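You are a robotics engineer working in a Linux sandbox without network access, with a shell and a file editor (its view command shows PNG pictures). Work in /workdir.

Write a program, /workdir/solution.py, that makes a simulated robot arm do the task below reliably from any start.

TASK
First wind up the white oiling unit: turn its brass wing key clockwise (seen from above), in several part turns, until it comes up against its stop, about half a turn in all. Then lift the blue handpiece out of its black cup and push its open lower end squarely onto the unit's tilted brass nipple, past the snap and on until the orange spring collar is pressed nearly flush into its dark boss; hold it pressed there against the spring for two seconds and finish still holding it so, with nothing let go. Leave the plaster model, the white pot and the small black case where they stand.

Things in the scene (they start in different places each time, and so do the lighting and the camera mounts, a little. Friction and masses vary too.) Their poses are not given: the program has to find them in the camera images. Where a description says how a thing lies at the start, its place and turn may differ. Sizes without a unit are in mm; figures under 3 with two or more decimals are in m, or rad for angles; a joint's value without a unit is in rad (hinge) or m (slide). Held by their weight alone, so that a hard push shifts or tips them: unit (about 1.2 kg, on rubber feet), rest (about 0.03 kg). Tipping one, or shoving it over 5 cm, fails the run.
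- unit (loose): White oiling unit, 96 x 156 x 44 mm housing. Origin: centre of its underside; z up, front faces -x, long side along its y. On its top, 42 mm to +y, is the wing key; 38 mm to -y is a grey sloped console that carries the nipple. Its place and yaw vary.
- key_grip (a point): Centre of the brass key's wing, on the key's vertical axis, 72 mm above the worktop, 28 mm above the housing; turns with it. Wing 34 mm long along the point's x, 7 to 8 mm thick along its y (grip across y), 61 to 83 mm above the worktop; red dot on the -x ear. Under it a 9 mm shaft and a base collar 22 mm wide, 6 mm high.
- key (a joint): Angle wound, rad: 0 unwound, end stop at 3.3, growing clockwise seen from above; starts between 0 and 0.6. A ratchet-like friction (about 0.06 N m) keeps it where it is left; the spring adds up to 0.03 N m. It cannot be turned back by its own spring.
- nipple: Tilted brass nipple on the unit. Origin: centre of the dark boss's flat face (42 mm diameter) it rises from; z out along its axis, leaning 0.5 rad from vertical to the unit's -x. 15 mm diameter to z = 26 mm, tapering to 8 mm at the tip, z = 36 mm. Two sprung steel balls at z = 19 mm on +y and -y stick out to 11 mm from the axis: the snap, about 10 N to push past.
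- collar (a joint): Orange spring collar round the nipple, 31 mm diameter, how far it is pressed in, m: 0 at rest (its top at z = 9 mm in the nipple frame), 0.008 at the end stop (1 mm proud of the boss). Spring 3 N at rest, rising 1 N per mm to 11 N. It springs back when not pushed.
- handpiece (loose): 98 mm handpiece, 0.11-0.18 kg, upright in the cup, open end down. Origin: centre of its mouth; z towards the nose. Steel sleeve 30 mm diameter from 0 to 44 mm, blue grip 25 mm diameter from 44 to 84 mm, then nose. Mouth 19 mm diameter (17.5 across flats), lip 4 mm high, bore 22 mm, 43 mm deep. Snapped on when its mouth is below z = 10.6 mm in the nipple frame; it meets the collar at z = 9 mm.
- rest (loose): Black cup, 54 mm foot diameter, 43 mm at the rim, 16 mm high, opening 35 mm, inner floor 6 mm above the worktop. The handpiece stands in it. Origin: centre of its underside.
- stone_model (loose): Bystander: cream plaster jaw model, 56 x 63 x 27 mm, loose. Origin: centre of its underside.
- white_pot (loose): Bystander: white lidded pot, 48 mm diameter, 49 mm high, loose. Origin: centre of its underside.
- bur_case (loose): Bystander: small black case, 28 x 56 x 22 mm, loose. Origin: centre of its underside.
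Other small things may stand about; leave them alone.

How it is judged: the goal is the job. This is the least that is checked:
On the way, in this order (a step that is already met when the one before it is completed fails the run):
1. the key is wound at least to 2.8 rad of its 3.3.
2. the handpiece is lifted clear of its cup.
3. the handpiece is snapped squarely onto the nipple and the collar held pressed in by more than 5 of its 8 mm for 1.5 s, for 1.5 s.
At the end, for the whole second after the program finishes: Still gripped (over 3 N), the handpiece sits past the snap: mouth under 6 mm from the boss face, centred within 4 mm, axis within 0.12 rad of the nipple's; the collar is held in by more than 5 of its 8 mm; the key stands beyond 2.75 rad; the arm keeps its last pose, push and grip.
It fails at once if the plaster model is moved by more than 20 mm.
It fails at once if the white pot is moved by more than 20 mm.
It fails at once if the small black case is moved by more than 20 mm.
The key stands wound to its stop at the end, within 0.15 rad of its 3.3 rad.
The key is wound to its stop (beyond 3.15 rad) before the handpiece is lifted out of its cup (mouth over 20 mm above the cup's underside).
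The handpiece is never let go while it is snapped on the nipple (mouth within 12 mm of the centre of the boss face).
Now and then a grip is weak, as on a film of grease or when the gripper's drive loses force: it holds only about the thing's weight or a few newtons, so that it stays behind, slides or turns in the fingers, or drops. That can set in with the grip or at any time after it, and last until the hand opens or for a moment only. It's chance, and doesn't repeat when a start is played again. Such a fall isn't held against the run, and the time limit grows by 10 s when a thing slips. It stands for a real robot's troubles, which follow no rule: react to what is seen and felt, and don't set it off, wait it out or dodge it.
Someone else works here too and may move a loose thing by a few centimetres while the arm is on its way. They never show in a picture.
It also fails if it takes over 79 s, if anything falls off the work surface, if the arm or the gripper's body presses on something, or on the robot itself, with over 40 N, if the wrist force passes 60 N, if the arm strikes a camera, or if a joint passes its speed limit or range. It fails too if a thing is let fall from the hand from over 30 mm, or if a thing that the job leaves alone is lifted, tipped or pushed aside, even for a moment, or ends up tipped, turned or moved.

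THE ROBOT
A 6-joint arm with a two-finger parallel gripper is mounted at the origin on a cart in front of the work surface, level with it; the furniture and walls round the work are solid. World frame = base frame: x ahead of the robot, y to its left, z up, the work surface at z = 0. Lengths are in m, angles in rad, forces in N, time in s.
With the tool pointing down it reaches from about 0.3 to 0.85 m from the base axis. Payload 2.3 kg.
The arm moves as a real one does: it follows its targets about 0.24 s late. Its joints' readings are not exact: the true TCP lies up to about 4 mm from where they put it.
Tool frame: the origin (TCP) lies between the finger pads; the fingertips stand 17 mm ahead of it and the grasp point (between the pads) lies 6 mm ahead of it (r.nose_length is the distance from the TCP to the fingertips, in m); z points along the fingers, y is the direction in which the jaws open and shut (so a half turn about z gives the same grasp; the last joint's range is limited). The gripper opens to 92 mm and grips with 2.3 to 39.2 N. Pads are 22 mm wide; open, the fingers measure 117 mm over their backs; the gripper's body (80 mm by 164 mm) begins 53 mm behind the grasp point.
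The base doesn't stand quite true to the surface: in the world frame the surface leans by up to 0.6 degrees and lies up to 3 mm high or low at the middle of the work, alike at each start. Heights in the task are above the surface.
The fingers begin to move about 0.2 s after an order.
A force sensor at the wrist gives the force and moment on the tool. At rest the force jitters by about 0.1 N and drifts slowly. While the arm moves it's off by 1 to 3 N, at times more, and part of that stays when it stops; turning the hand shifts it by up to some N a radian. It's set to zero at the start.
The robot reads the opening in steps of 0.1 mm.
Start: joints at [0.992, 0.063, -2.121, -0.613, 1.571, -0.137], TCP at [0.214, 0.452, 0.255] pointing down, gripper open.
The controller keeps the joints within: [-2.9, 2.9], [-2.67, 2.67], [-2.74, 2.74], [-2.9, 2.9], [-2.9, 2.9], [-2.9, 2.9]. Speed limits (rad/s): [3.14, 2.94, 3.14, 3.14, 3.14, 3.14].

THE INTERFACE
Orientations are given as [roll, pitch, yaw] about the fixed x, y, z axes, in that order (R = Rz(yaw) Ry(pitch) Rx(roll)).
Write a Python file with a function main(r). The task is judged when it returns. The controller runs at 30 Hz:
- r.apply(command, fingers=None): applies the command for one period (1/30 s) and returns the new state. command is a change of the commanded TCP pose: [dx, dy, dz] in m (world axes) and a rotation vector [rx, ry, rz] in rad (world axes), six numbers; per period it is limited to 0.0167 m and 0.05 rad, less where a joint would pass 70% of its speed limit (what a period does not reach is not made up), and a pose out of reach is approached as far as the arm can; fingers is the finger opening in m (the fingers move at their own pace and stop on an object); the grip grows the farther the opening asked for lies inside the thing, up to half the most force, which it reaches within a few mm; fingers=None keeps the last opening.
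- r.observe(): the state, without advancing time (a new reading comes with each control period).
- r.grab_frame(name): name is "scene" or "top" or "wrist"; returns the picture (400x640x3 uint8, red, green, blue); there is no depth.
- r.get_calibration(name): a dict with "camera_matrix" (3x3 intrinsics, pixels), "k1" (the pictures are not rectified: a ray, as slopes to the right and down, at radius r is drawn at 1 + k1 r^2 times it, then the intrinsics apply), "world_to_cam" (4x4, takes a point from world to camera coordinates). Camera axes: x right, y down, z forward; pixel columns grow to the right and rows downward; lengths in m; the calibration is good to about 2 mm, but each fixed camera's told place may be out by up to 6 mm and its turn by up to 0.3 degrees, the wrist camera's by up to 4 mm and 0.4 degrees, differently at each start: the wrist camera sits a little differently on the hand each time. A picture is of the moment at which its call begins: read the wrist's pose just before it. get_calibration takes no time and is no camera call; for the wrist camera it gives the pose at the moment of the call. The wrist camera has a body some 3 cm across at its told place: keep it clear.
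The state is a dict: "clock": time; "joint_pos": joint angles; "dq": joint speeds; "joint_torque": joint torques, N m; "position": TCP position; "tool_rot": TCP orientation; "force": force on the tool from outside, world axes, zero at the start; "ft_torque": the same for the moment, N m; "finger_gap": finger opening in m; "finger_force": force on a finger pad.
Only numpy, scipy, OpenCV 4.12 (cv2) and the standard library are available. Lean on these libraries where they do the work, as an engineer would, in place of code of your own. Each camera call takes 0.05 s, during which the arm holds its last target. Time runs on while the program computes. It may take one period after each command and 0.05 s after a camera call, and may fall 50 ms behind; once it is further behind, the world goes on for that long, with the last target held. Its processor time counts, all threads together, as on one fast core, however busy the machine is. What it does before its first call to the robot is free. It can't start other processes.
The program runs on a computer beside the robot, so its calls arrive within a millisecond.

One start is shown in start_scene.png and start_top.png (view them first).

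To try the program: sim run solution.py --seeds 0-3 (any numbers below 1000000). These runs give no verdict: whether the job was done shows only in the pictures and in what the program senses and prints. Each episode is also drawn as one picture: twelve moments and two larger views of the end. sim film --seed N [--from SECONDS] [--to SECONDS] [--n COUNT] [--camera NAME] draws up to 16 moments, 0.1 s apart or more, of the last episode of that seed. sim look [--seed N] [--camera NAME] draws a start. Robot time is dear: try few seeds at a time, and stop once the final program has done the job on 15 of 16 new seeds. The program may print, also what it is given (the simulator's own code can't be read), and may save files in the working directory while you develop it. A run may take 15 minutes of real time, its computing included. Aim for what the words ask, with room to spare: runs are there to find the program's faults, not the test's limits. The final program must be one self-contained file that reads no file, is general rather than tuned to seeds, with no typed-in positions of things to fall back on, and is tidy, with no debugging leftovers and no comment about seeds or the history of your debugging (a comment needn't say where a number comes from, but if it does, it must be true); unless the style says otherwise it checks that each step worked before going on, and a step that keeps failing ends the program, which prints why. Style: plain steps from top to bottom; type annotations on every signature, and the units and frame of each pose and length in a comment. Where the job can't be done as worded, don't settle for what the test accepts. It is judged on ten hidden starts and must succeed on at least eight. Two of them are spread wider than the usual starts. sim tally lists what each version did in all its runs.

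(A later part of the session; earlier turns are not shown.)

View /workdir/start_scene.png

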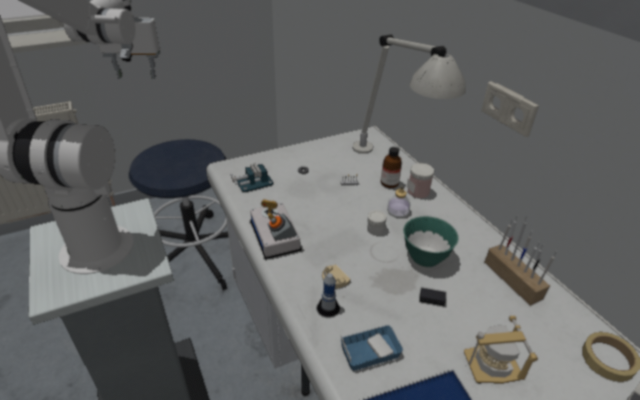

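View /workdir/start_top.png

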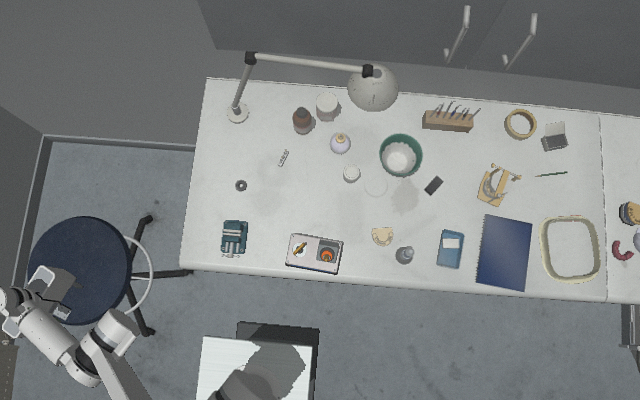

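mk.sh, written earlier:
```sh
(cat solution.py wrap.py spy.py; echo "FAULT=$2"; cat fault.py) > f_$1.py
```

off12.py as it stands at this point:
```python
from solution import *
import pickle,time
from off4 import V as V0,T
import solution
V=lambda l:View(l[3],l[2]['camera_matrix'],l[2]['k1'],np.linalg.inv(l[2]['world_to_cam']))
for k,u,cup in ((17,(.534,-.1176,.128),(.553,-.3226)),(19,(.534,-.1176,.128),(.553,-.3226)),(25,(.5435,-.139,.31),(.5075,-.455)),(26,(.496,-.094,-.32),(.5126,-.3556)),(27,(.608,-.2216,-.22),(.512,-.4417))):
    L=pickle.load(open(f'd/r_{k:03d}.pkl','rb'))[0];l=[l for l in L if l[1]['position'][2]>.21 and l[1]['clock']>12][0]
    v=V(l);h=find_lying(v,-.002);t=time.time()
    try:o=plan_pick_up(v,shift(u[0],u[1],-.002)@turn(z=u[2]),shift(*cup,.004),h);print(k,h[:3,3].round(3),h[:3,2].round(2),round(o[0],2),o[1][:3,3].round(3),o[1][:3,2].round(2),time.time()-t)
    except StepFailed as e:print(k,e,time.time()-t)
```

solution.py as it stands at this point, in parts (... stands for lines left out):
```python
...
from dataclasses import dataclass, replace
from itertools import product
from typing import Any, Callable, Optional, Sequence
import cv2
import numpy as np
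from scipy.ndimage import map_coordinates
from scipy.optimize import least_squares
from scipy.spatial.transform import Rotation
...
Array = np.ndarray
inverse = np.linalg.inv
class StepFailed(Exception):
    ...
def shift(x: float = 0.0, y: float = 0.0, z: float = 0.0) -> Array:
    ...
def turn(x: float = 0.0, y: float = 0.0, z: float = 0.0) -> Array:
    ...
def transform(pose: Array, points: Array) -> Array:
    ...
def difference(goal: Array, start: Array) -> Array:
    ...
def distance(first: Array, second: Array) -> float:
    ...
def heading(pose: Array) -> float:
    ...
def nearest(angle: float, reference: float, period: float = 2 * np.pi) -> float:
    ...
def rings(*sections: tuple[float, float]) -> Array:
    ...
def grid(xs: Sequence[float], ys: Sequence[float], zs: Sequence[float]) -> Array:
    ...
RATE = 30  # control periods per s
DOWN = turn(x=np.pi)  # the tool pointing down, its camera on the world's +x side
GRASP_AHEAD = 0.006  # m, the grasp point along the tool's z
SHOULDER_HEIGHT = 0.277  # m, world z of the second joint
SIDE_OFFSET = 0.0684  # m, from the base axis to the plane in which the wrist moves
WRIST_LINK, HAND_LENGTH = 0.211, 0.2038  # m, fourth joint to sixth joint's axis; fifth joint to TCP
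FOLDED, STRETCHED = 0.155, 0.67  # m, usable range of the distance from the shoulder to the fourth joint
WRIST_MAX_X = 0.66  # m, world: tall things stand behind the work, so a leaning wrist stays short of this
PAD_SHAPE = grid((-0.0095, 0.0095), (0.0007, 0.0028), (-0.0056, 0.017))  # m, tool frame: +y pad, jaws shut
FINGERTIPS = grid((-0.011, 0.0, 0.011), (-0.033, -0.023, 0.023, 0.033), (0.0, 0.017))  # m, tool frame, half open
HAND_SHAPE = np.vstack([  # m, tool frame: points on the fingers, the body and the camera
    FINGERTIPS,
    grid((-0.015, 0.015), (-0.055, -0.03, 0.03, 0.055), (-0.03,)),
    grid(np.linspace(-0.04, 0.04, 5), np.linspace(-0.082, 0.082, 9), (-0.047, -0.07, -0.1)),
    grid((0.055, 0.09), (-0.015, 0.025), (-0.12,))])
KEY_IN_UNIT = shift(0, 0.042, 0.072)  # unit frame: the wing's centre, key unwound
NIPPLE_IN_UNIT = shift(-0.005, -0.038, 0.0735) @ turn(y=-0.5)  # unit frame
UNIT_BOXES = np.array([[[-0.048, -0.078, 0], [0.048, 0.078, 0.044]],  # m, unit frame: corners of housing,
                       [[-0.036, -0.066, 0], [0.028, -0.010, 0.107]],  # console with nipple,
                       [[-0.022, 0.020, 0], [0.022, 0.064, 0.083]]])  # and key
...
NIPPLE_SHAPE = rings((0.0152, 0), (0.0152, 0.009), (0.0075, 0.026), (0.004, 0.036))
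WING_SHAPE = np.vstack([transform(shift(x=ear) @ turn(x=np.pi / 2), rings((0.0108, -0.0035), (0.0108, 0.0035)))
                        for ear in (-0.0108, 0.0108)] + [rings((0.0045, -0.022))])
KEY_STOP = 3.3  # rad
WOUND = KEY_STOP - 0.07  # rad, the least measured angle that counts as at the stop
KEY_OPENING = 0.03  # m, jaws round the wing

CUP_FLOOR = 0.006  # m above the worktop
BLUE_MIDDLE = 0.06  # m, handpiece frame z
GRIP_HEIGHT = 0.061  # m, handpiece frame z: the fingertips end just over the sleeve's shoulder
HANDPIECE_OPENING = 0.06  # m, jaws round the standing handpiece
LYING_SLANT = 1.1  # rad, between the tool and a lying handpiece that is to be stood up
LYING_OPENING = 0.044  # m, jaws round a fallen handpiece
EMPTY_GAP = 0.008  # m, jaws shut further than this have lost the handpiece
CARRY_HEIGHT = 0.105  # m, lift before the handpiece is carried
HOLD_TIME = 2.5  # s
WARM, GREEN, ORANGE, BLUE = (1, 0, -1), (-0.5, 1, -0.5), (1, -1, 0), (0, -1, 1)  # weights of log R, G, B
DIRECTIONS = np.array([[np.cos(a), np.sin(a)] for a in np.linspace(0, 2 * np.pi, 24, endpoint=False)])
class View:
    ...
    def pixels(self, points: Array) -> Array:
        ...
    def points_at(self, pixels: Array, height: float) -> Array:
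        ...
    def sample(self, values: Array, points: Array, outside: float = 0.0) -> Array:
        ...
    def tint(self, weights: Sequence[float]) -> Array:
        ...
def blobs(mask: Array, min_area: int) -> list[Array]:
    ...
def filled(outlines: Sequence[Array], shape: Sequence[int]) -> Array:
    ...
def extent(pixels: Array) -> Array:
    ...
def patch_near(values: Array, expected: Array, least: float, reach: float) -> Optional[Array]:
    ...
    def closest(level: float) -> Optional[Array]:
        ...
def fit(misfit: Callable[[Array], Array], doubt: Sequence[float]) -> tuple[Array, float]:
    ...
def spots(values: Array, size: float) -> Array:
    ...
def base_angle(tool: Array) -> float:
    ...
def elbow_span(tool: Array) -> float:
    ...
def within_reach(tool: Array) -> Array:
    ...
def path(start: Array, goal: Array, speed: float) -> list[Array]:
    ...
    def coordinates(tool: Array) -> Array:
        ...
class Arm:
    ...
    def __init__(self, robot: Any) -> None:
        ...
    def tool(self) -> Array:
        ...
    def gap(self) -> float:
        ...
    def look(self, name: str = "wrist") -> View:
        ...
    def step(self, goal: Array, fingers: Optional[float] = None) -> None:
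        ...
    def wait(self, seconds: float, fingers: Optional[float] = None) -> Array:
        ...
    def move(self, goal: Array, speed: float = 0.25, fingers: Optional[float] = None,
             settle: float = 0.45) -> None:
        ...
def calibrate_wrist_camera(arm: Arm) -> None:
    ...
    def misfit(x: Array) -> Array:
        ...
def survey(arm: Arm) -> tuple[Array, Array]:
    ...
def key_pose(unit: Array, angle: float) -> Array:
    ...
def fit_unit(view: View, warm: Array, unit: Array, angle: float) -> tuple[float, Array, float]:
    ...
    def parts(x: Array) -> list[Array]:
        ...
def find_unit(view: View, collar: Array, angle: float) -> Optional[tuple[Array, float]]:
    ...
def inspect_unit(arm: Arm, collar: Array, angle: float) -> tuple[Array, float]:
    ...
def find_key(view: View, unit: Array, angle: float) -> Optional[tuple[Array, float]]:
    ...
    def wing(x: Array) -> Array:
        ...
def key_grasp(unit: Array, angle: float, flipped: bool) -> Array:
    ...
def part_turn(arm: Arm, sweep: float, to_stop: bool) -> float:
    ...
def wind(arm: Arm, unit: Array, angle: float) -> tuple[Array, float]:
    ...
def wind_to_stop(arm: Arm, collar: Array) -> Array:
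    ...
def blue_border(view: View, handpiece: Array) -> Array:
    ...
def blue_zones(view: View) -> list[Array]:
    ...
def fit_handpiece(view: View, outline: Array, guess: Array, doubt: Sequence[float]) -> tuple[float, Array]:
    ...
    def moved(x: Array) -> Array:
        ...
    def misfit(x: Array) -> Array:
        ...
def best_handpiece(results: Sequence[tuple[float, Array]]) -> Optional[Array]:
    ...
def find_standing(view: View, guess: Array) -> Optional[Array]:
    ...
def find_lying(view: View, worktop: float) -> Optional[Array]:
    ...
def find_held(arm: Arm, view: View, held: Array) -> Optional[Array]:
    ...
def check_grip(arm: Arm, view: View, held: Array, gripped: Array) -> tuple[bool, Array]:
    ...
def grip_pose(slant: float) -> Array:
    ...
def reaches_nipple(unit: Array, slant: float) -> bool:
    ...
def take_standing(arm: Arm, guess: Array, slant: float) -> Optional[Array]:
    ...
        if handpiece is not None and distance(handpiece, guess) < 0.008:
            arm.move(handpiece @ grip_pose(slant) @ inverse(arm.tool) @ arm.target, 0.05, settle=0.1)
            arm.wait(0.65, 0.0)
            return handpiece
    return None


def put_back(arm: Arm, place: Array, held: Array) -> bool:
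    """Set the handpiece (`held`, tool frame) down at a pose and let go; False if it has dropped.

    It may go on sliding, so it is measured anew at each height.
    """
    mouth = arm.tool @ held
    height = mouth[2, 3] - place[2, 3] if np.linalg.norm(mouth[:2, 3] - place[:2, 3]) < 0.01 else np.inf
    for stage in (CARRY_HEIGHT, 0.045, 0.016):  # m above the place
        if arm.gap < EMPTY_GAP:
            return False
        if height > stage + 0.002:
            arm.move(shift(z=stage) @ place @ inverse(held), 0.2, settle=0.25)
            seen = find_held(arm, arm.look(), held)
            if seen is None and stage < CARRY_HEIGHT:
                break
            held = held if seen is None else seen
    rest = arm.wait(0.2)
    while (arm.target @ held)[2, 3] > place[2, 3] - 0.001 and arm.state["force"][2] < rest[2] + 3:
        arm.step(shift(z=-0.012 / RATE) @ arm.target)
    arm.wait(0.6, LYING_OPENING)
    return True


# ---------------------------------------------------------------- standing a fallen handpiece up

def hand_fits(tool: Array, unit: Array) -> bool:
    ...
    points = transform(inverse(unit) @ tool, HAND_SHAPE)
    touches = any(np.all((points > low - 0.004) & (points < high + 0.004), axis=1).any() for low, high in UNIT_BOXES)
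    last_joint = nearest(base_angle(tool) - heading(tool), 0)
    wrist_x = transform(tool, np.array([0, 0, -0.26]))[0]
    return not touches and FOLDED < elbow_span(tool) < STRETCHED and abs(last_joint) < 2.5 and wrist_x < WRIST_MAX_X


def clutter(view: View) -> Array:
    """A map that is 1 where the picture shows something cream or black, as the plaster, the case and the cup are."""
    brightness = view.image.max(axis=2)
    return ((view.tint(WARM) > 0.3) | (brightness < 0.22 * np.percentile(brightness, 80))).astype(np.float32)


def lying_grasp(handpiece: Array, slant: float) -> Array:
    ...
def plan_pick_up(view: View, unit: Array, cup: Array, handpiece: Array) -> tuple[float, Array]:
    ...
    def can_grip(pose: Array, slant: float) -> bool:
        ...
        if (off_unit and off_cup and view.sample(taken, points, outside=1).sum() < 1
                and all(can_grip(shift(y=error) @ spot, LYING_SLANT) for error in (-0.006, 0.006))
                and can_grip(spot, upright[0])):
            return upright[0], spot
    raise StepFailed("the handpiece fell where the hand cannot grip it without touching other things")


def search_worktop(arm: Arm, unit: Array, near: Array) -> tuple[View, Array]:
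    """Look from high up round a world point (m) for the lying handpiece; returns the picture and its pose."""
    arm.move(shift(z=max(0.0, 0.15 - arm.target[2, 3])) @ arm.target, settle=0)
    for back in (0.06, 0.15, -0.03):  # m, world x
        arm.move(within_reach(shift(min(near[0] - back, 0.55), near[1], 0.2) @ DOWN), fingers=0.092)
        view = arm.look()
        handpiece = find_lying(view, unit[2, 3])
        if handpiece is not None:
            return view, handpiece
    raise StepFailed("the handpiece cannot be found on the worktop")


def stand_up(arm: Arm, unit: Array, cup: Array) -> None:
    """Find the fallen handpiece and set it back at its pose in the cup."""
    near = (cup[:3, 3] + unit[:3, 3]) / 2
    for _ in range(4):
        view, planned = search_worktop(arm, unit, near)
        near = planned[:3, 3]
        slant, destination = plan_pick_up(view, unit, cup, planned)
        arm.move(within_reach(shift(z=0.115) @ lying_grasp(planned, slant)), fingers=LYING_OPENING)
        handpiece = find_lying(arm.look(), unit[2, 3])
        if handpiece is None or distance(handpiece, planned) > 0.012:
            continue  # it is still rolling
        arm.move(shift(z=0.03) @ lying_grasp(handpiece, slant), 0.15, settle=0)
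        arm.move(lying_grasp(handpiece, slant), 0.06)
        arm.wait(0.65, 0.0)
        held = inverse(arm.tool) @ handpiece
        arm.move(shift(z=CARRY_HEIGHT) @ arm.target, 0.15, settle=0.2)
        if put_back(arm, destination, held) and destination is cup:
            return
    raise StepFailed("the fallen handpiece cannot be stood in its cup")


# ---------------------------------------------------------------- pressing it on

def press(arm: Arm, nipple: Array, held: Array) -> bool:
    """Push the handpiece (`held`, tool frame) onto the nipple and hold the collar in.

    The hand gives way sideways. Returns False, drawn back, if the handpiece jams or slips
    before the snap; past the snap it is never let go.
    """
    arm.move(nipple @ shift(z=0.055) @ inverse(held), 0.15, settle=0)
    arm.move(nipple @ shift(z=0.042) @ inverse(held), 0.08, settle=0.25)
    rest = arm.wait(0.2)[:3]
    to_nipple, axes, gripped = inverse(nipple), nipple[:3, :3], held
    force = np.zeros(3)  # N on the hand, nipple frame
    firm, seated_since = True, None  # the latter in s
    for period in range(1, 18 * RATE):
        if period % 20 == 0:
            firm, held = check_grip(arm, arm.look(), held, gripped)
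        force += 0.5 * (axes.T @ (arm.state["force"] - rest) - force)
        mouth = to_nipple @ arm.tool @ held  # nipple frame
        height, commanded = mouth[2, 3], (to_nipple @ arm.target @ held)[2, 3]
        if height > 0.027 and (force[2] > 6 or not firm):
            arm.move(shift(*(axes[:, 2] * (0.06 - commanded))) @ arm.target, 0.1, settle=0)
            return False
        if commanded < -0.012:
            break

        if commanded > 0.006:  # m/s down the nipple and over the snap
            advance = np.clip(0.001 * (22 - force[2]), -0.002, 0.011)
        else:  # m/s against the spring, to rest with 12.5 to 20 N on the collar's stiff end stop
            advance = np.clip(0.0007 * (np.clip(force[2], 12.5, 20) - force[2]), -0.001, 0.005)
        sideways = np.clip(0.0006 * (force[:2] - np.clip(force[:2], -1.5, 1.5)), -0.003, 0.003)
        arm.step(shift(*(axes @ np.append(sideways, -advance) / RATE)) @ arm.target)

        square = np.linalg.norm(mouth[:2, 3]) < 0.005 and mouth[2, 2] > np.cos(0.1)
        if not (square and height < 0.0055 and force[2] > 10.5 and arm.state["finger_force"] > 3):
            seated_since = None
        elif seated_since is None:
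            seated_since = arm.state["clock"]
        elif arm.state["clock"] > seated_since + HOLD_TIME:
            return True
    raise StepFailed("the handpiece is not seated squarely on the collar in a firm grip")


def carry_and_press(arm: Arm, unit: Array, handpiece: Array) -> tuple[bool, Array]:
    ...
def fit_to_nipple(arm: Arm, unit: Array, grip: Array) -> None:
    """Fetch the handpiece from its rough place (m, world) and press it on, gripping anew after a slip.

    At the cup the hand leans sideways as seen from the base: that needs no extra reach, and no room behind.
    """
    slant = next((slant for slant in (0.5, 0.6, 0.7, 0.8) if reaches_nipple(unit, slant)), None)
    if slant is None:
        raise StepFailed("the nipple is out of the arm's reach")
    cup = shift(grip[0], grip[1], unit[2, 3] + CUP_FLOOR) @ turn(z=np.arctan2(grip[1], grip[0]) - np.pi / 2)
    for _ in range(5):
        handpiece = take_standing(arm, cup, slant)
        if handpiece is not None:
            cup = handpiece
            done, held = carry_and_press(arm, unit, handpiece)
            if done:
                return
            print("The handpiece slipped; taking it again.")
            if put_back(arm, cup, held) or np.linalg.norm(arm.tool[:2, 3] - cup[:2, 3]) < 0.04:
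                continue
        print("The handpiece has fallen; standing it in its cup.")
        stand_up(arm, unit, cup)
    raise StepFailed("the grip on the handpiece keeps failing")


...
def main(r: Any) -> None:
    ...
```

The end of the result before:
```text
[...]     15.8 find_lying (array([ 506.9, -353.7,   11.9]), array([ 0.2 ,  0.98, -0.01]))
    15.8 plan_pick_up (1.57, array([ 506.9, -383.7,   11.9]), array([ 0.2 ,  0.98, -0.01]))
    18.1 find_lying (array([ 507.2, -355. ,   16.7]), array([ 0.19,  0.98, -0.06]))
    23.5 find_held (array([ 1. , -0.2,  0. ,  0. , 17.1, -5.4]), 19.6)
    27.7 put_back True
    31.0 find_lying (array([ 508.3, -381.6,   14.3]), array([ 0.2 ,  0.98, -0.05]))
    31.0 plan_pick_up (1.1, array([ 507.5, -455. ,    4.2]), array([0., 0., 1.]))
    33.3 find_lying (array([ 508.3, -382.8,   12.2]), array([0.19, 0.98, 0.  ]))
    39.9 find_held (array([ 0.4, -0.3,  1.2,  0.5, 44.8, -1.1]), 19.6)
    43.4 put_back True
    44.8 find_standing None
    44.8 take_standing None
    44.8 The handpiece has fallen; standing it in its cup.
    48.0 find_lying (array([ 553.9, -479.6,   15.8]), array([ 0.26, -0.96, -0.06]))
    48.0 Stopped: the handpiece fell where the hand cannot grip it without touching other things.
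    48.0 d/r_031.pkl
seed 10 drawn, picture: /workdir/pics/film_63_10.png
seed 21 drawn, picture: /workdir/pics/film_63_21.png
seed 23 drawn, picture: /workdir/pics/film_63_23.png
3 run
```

```bash
cd /workdir; sim film --seed 21 --from 41.5 --to 45.2 --n 12 --camera wrist;  python3 -c "
import pickle,numpy as np
np.set_printoptions(precision=4,suppress=True,linewidth=200)
log,tr=pickle.load(open(f'd/r_031.pkl','rb'))
for s in tr[::4]:
    if 41<s['clock']<44.5: print(round(s['clock'],2),s['position'],s['force'].round(1),round(s['finger_gap'],4),round(s['finger_force'],1),s['joint_pos'].round(2))
"
```

View /workdir/pics/part_1_21.png

```text
picture: /workdir/pics/part_1_21.png
41.07 [ 0.5013 -0.4624  0.116 ] [ 0.   0.2 -1.3] 0.0246 19.6 [-1.1   0.87 -1.3   0.08  2.57  0.81]
41.2 [ 0.5013 -0.4624  0.1148] [ 0.   0.3 -1.2] 0.0246 19.6 [-1.1   0.87 -1.3   0.07  2.57  0.81]
41.33 [ 0.5016 -0.4629  0.1101] [-0.1  0.1 -0.8] 0.0246 19.6 [-1.1   0.88 -1.3   0.07  2.57  0.81]
41.47 [ 0.5015 -0.4629  0.0991] [ 0.1  0.1 -1.8] 0.0246 19.6 [-1.1   0.9  -1.3   0.05  2.57  0.8 ]
41.6 [ 0.501  -0.4619  0.0894] [-0.1  0.1 -2.2] 0.0246 19.6 [-1.11  0.91 -1.31  0.04  2.57  0.8 ]
41.73 [ 0.5011 -0.462   0.0869] [-0.1  0.3 -1.5] 0.0246 19.6 [-1.11  0.92 -1.31  0.04  2.58  0.8 ]
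41.92 [ 0.5013 -0.4624  0.0867] [-0.1  0.1 -1.3] 0.0246 19.6 [-1.11  0.92 -1.31  0.03  2.58  0.8 ]
42.05 [ 0.5012 -0.4624  0.0862] [-0.1 -0.1 -1.5] 0.0246 19.6 [-1.11  0.92 -1.31  0.03  2.58  0.8 ]
42.18 [ 0.5012 -0.4624  0.0857] [-0.1  0.3 -1.4] 0.0246 19.6 [-1.11  0.92 -1.31  0.03  2.58  0.8 ]
42.32 [ 0.5012 -0.4624  0.0847] [-0.  -0.1 -1.5] 0.0246 19.6 [-1.11  0.92 -1.31  0.03  2.58  0.8 ]
42.45 [ 0.5012 -0.4622  0.083 ] [-0.1  0.1 -1.3] 0.0246 19.6 [-1.11  0.92 -1.31  0.03  2.58  0.8 ]
42.58 [ 0.5011 -0.4622  0.0814] [-0.3  0.3 -1.4] 0.0246 19.6 [-1.11  0.93 -1.31  0.02  2.58  0.8 ]
42.72 [ 0.5012 -0.4622  0.0799] [ 0.  -0.1 -1.4] 0.0246 19.6 [-1.11  0.93 -1.31  0.02  2.58  0.8 ]
42.85 [ 0.5017 -0.4627  0.0795] [-1.3  1.5  8.4] 0.0246 19.5 [-1.11  0.93 -1.31  0.02  2.58  0.8 ]
42.98 [ 0.5018 -0.4629  0.079 ] [-0.4  0.7 -0.4] 0.0261 0.0 [-1.11  0.93 -1.31  0.02  2.58  0.8 ]
43.12 [ 0.5013 -0.4623  0.0771] [-0.1  0.2 -0. ] 0.0402 0.0 [-1.11  0.94 -1.31  0.02  2.58  0.8 ]
43.25 [ 0.5012 -0.4622  0.0766] [-0.2  0.1  0.2] 0.0437 0.0 [-1.11  0.94 -1.31  0.02  2.58  0.8 ]
43.38 [ 0.5012 -0.4622  0.0766] [-0.  -0.1  0.2] 0.044 0.0 [-1.11  0.94 -1.31  0.02  2.58  0.8 ]
43.52 [ 0.5011 -0.4623  0.0765] [-0.1  0.   0.2] 0.044 0.0 [-1.11  0.94 -1.31  0.01  2.58  0.8 ]
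43.65 [ 0.5005 -0.4631  0.0765] [-0.4  0.7 -0.1] 0.0521 0.0 [-1.11  0.93 -1.32 -0.01  2.57  0.82]
43.78 [ 0.4981 -0.4656  0.0802] [-0.4  0.1 -0.8] 0.0595 0.1 [-1.1   0.91 -1.36 -0.08  2.53  0.87]
43.92 [ 0.4946 -0.4681  0.0892] [-0.4 -0.2 -0.7] 0.0599 0.1 [-1.09  0.87 -1.42 -0.21  2.45  0.96]
44.05 [ 0.4905 -0.4718  0.1029] [-0.3 -0.   0.3] 0.0599 0.0 [-1.08  0.81 -1.47 -0.34  2.33  1.06]
44.18 [ 0.487  -0.4763  0.1177] [-1.1 -0.2 -0.5] 0.0599 0.0 [-1.06  0.77 -1.52 -0.43  2.21  1.14]
44.32 [ 0.4846 -0.4801  0.1291] [-0.5 -0.3  0. ] 0.0599 0.0 [-1.04  0.73 -1.54 -0.49  2.12  1.19]
44.45 [ 0.483  -0.4824  0.1345] [-0.2  0.1  0. ] 0.0599 0.0 [-1.03  0.72 -1.55 -0.52  2.07  1.22]
```

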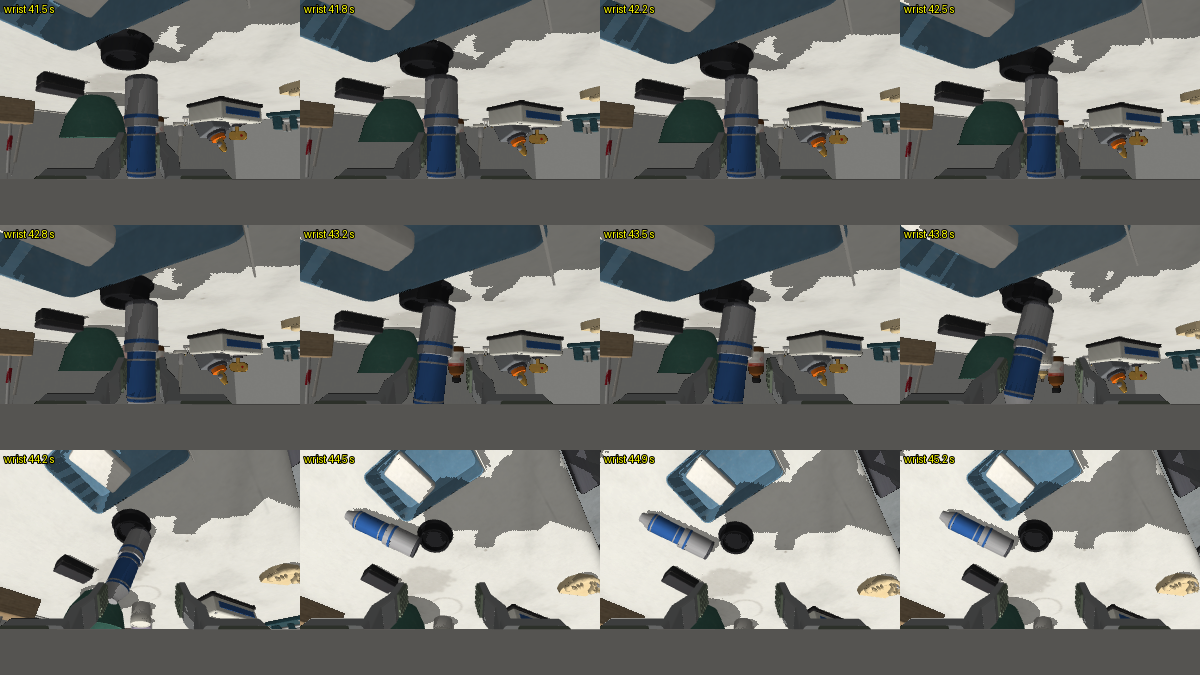

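```bash
cd /workdir; cat > off13.py <<'E'
from solution import *
import pickle,time
V=lambda l:View(l[3],l[2]['camera_matrix'],l[2]['k1'],np.linalg.inv(l[2]['world_to_cam']))
o=[]
for k,u,cup in ((17,(.534,-.1176,.128),(.553,-.3226)),(30,(.608,-.2216,-.22),(.512,-.4417)),(25,(.5435,-.139,.31),(.5075,-.455)),(26,(.496,-.094,-.32),(.5126,-.3556))):
    L=pickle.load(open(f'd/r_{k:03d}.pkl','rb'))[0];l=[l for l in L if l[1]['position'][2]>.195 and l[1]['clock']>14.5 and l[1]['finger_gap']>.08][0]
    v=V(l);h=find_lying(v,-.002);U=shift(u[0],u[1],-.002)@turn(z=u[2]);t=clutter(v)
    im=v.image[...,::-1].copy();im[t>0]=(0,0,255);im[(v.tint((-1/3,)*3)>1.4)&(v.tint(BLUE)<.35),1]=255
    for s in (1.1,1.57,-1.57):
        g=lying_grasp(h,s);print(k,s,hand_fits(g,U),round(elbow_span(g),2),round(nearest(base_angle(g)-heading(g),0),2),v.sample(t,transform(g,FINGERTIPS)).sum())
    for p in v.pixels(transform(g,FINGERTIPS)):cv2.circle(im,tuple(p.astype(int).tolist()),1,(255,0,255),-1)
    o.append(im)
cv2.imwrite('m.png',np.vstack([np.hstack(o[:2]),np.hstack(o[2:])]))
E
python3 off13.py
```

View /workdir/m.png

```text
17 1.1 False 0.29 1.09 1.4926973781118233
17 1.57 False 0.3 0.92 1.6131960425423535
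17 -1.57 False 0.86 -2.23 2.5159784948325523
30 1.1 False 0.37 1.1 2.7595979515865743
30 1.57 False 0.38 0.96 1.0
30 -1.57 False 0.93 -2.19 1.9375759536553687
25 1.1 False 0.65 -3.11 0.0
25 1.57 False 0.53 -3.11 0.0
25 -1.57 False 1.04 0.03 0.0
26 1.1 False 0.54 3.07 0.0
26 1.57 False 0.42 3.06 0.0
26 -1.57 False 0.96 -0.09 0.0
```

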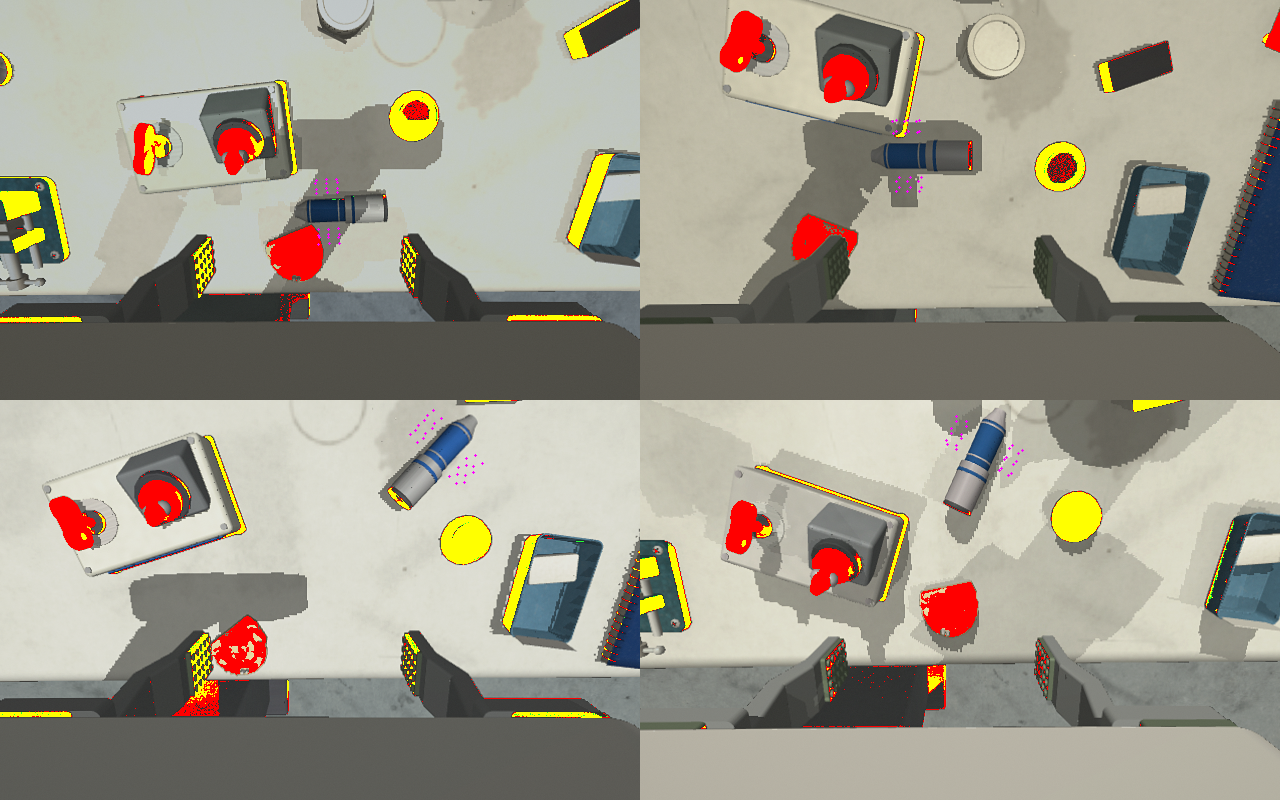

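```bash
cd /workdir; python3 - <<'E'
s=open('solution.py').read()
def rep(a,b,n=1):
    global s
    assert s.count(a)==n,(a,s.count(a)); s=s.replace(a,b)
def swap(a,b,new):
    global s
    i=s.index(a); j=s.index(b,i); s=s[:i]+new+s[j:]
swap('def clutter(','def search_worktop','''def black(view: View) -> Array:
    """A mask of what is black, as the cup and the small case are, and darker than any shadow."""
    brightness = cv2.blur(view.image.max(axis=2), (3, 3))
    darkest, bright = np.percentile(brightness[::4, ::4], (0.1, 80))
    return (brightness < darkest + 0.26 * (bright - darkest)) & (view.tint(BLUE) < 0.3)


def find_cup(view: View, cup: Array) -> Array:
    """The handpiece's pose in its cup, corrected if the picture shows that the cup has been knocked aside."""
    def outline(x: Array) -> Array:
        return extent(view.pixels(transform(shift(*x) @ cup, CUP_SHAPE)))

    seen = [extent(blob) + 0.3 for blob in blobs(black(view), 400)]
    results = [fit(lambda x: outline(x) - patch, (0.03, 0.03)) for patch in seen
               if np.abs(patch - outline(np.zeros(2))).mean() < 60]
    x, error = min(results, key=lambda result: result[1], default=(None, np.inf))
    return shift(*x) @ cup if error < 1.5 else cup


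def plan_pick_up(view: View, unit: Array, cup: Array, handpiece: Array) -> tuple[Array, Array]:
    """How to grip the lying handpiece (tool pose in its frame), and the pose at which to set it down.

    That is the pose `cup` if there is room for a slanted grip. Otherwise the handpiece is gripped
    from straight above and laid down nearby, where there is room.
    """
    taken = ((view.tint(WARM) > 0.25) | black(view)).astype(np.float32)  # the plaster, the case, the cup
    # The grips lie 3 mm high, to keep the fingertips off the worktop.
    slanted, upright = (shift(x=0.003) @ grip_pose(slant) for slant in (LYING_SLANT, np.pi / 2))

    def has_room(tool: Array) -> bool:
        return hand_fits(tool, unit) and view.sample(taken, transform(tool, FINGERTIPS), outside=1).sum() < 2

    if has_room(handpiece @ slanted):
        return slanted, cup
    grips = [grip for grip in (upright, upright @ turn(z=np.pi)) if has_room(handpiece @ grip)]
    body = grid((0.0,), (-0.022, 0.0, 0.022), np.linspace(-0.008, 0.106, 9))  # m, handpiece frame, with a margin
    changes = sorted(product((0.0, 0.03), (0.0, -0.03, 0.03, -0.06, 0.06), np.arange(-3, 3.1, 0.5)),  # m, m, rad
                     key=lambda change: np.hypot(change[0], change[1]) + 0.02 * abs(change[2]))
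    for (dx, dy, yaw), grip in product(changes, grips):
        spot = shift(dx, dy) @ handpiece @ shift(z=GRIP_HEIGHT) @ turn(x=yaw) @ shift(z=-GRIP_HEIGHT)
        points = transform(spot, body)
        off_unit = np.any(np.abs(transform(inverse(unit), points)[:, :2]) > UNIT_BOXES[0, 1, :2], axis=1).all()
        if (off_unit and view.sample(taken, points, outside=1).sum() < 1 and has_room(spot @ grip)
                and all(has_room(spot @ shift(y=error) @ slanted) for error in (-0.005, 0.005))):
            return grip, spot
    raise StepFailed("the handpiece fell where the hand cannot grip it without touching other things")


''')
swap('def stand_up(','# ---------------------------------------------------------------- pressing','''def stand_up(arm: Arm, unit: Array, cup: Array) -> Array:
    """Find the fallen handpiece and stand it in its cup; returns its pose there."""
    view, expected = search_worktop(arm, unit, (cup[:3, 3] + unit[:3, 3]) / 2)
    for _ in range(4):
        cup = find_cup(view, cup)
        grip, destination = plan_pick_up(view, unit, cup, expected)
        arm.move(within_reach(shift(z=0.115) @ expected @ grip), fingers=LYING_OPENING)
        handpiece = find_lying(arm.look(), unit[2, 3])
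        if handpiece is not None and distance(handpiece, expected) < 0.012:
            arm.move(shift(z=0.025) @ handpiece @ grip, 0.2, settle=0)
            arm.move(handpiece @ grip, 0.08, settle=0.3)
            arm.wait(0.6, 0.0)
            held = inverse(arm.tool) @ handpiece
            arm.move(shift(z=CARRY_HEIGHT) @ arm.target, 0.2, settle=0)
            if put_back(arm, destination, held):
                if destination is cup:
                    return cup
                arm.move(shift(z=0.1) @ arm.target, settle=0)
                expected = destination
                continue
        view, expected = search_worktop(arm, unit, expected[:3, 3])
    raise StepFailed("the fallen handpiece cannot be stood in its cup")


''')
rep("        stand_up(arm, unit, cup)\n","        cup = stand_up(arm, unit, cup)\n")
rep('''BLUE_MIDDLE =''','''CUP_SHAPE = rings((0.0268, -0.006), (0.0268, -0.004), (0.0215, 0.010))  # m, frame of the handpiece standing in it
BLUE_MIDDLE =''')
swap('def put_back(','    rest = arm.wait(0.2)\n    while','''def put_back(arm: Arm, place: Array, held: Array) -> bool:
    """Set the handpiece (`held`, tool frame) down at a pose and let go; False if it has dropped.

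    It may go on sliding, so it is measured anew on the way down.
    """
    if arm.gap < EMPTY_GAP:
        return False
    mouth = arm.target @ held
    if np.linalg.norm(mouth[:2, 3] - place[:2, 3]) > 0.01:
        arm.move(shift(z=CARRY_HEIGHT) @ place @ inverse(held), settle=0)
    for height in (0.045, 0.016):  # m above the place
        if (arm.target @ held)[2, 3] > place[2, 3] + height + 0.002:
            arm.move(shift(z=height) @ place @ inverse(held), 0.2, settle=0.25)
            seen = find_held(arm, arm.look(), held)
            if arm.gap < EMPTY_GAP:
                return False
            if seen is None:
                break
            held = seen
    arm.move(shift(*(place - arm.target @ held)[:2, 3]) @ arm.target, 0.05, settle=0)
''')
open('solution.py','w').write(s)
E
sed -i "s/^_spy('plan_pick_up'.*/_spy('plan_pick_up',lambda o,a:(_r(o[1][:3,3]),np.round(o[1][:3,2],2)));_spy('put_back',lambda o,a:o);_spy('find_cup',lambda o,a:_r(o[:3,3]-a[1][:3,3]))/" spy.py
sed -i 's/round(o\[0\],2),//; s/;t=time.time()/;t=time.time();print(find_cup(v,shift(*cup,.004))[:2,3]-cup)/' off12.py; python3 off12.py
sh mk.sh drop "('hp',3.2,.4,.03)"; sim run f_drop.py --seeds 23,21
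```

```text
[-0.002  0.002]
17 the handpiece fell where the hand cannot grip it without touching other things 0.0583803653717041
[-0.002  0.002]
19 the handpiece fell where the hand cannot grip it without touching other things 0.058576107025146484
[0.    0.001]
25 [ 0.55  -0.378  0.016] [ 0.74 -0.67 -0.05] [ 0.605 -0.359  0.014] [-0.17 -0.99 -0.03] 0.056884050369262695
[-0.002  0.006]
26 [ 0.52  -0.226  0.014] [ 0.91 -0.42 -0.03] [ 0.567 -0.192  0.013] [ 0.13 -0.99 -0.02] 0.05489993095397949
[0. 0.]
27 the handpiece fell where the hand cannot grip it without touching other things 0.04706692695617676
seed 23: ran (67.49 s, 0.36 s of it while the program computed)
  peaks (forces smoothed over 0.04 s; joint_speed as a share of its limit): {'wrist_N': 30.0, 'joint_speed': 0.66}; upsets: ['unit was moved 27 mm at 1.8 s']
  printed:
    3.0 find_unit ([608.2, 5.0, -2.1], 0.03, 0.502)
    3.0 The key is wound to its stop.
    8.5 take_standing [ 564.9 -363.5    4.1]
    11.0 FAULT on
    13.4 find_held None gap 0.0004
    13.4 The handpiece slipped; taking it again.
    13.4 put_back False
    13.4 The handpiece has fallen; standing it in its cup.
    15.4 find_lying (array([ 526.6, -282.4,   12.2]), array([-0.95,  0.3 , -0.02]))
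    15.4 find_cup [0. 0. 0.]
    15.4 plan_pick_up (array([ 564.9, -363.5,    4.1]), array([ 0., -0.,  1.]))
    16.9 find_lying (array([ 527.6, -282.6,   12.3]), array([-0.95,  0.3 , -0.01]))
    23.9 find_held (array([ 1.4, -6.5,  0.8, -6.8, 20.6, 13.4]), 19.3)
    27.1 put_back True
    28.6 find_standing None
    28.6 take_standing None
    28.6 The handpiece has fallen; standing it in its cup.
    31.6 find_lying (array([ 529.1, -342.4,   20.1]), array([-0.39, -0.91, -0.13]))
    31.6 find_cup [-0.8  2.7  0. ]
    31.6 plan_pick_up (array([ 564.1, -360.8,    4.1]), array([ 0., -0.,  1.]))
    33.6 find_lying (array([ 527.6, -345. ,   12.7]), array([-0.39, -0.92, -0.01]))
    41.6 find_held (array([  3.1,   1.2,   2.8, -11.2, 286.3,  11.5]), 19.4)
    42.8 find_held (array([-9.0000e-01,  1.6000e+00,  4.7000e+00,  6.7300e+01, -1.8918e+03,
           -1.6000e+00]), 19.4)
    47.9 put_back True
    53.6 take_standing [ 542.1 -396.3   -1.7]
    58.4 find_unit ([607.7, 5.2, -2.7], 0.03, 3.644)
    60.6 find_held (array([-0. , -0. ,  0.1, -4.6, 43.7,  2.5]), 19.6)
    61.4 find_held (array([ 0.2, -0. , -0.1, -4.1, 35.9,  2.2]), 19.6)
    66.1 press (True, [1.8, -0.5, 3.0], [0.044, 0.001], [-3.6, 0.0, 24.7], 19.6)
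    66.1 The handpiece is held pressed on the nipple.
    66.1 d/r_032.pkl
seed 21: stopped at 79.00 s: out of time (79.0 s, 0.31 s of it while the program computed)
  peaks (forces smoothed over 0.04 s; joint_speed as a share of its limit): {'wrist_N': 10.44, 'joint_speed': 0.52}
  printed:
    3.3 find_unit ([543.5, -139.1, -1.4], 0.31, 0.019)
    3.3 The key is wound to its stop.
    8.8 take_standing [ 507.5 -455.     4.2]
    11.4 FAULT on
    14.0 find_held None gap 0.0004
    14.0 The handpiece slipped; taking it again.
    14.0 put_back False
    14.0 The handpiece has fallen; standing it in its cup.
    15.8 find_lying (array([ 506.9, -353.7,   11.9]), array([ 0.2 ,  0.98, -0.01]))
    15.8 find_cup [0. 0. 0.]
    15.9 plan_pick_up (array([ 506.9, -383.7,   11.9]), array([ 0.2 ,  0.98, -0.01]))
    18.2 find_lying (array([ 507. , -355. ,   17.1]), array([ 0.2 ,  0.98, -0.07]))
    26.9 put_back True
    27.8 find_cup [0. 0. 0.]
    27.8 plan_pick_up (array([ 507.5, -455. ,    4.2]), array([0., 0., 1.]))
    29.1 find_lying (array([ 507. , -382.7,   12.4]), array([ 0.21,  0.98, -0.03]))
    38.3 put_back True
    39.8 find_standing None
    39.8 take_standing None
    39.8 The handpiece has fallen; standing it in its cup.
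    42.9 find_lying (array([ 556. , -477.3,   16.5]), array([ 0.37, -0.93, -0.06]))
    42.9 find_cup [0. 0. 0.]
    42.9 plan_pick_up (array([ 585.9, -473.4,   16.1]), array([-0.12, -0.99, -0.05]))
    45.0 find_lying (array([ 554.4, -482.3,   13.2]), array([ 0.38, -0.93, -0.01]))
    50.8 find_held (array([ 7.100e+00, -2.000e-01,  3.400e+00, -0.000e+00,  3.372e+02,
            2.130e+01]), 19.6)
    54.5 put_back True
    55.4 find_cup [0. 0. 0.]
    55.4 plan_pick_up (array([ 507.5, -455. ,    4.2]), array([0., 0., 1.]))
    58.8 find_lying (array([ 586.7, -458.7,   11.7]), array([-0.1 , -0.99, -0.  ]))
    61.4 find_lying (array([ 585.7, -458.5,   11.9]), array([-0.1 , -0.99, -0.04]))
    61.4 find_cup [  6.8 -12.6   0. ]
    61.4 plan_pick_up (array([ 514.3, -467.6,    4.2]), array([0., 0., 1.]))
    63.5 find_lying (array([ 586.4, -458.4,   10.4]), array([-0.1 , -1.  , -0.01]))
    74.6 put_back True
    76.0 find_standing None
    76.0 take_standing None
    76.0 The handpiece has fallen; standing it in its cup.
seed 21 drawn, picture: /workdir/pics/film_65_21.png
seed 23 drawn, picture: /workdir/pics/film_65_23.png
2 run
```

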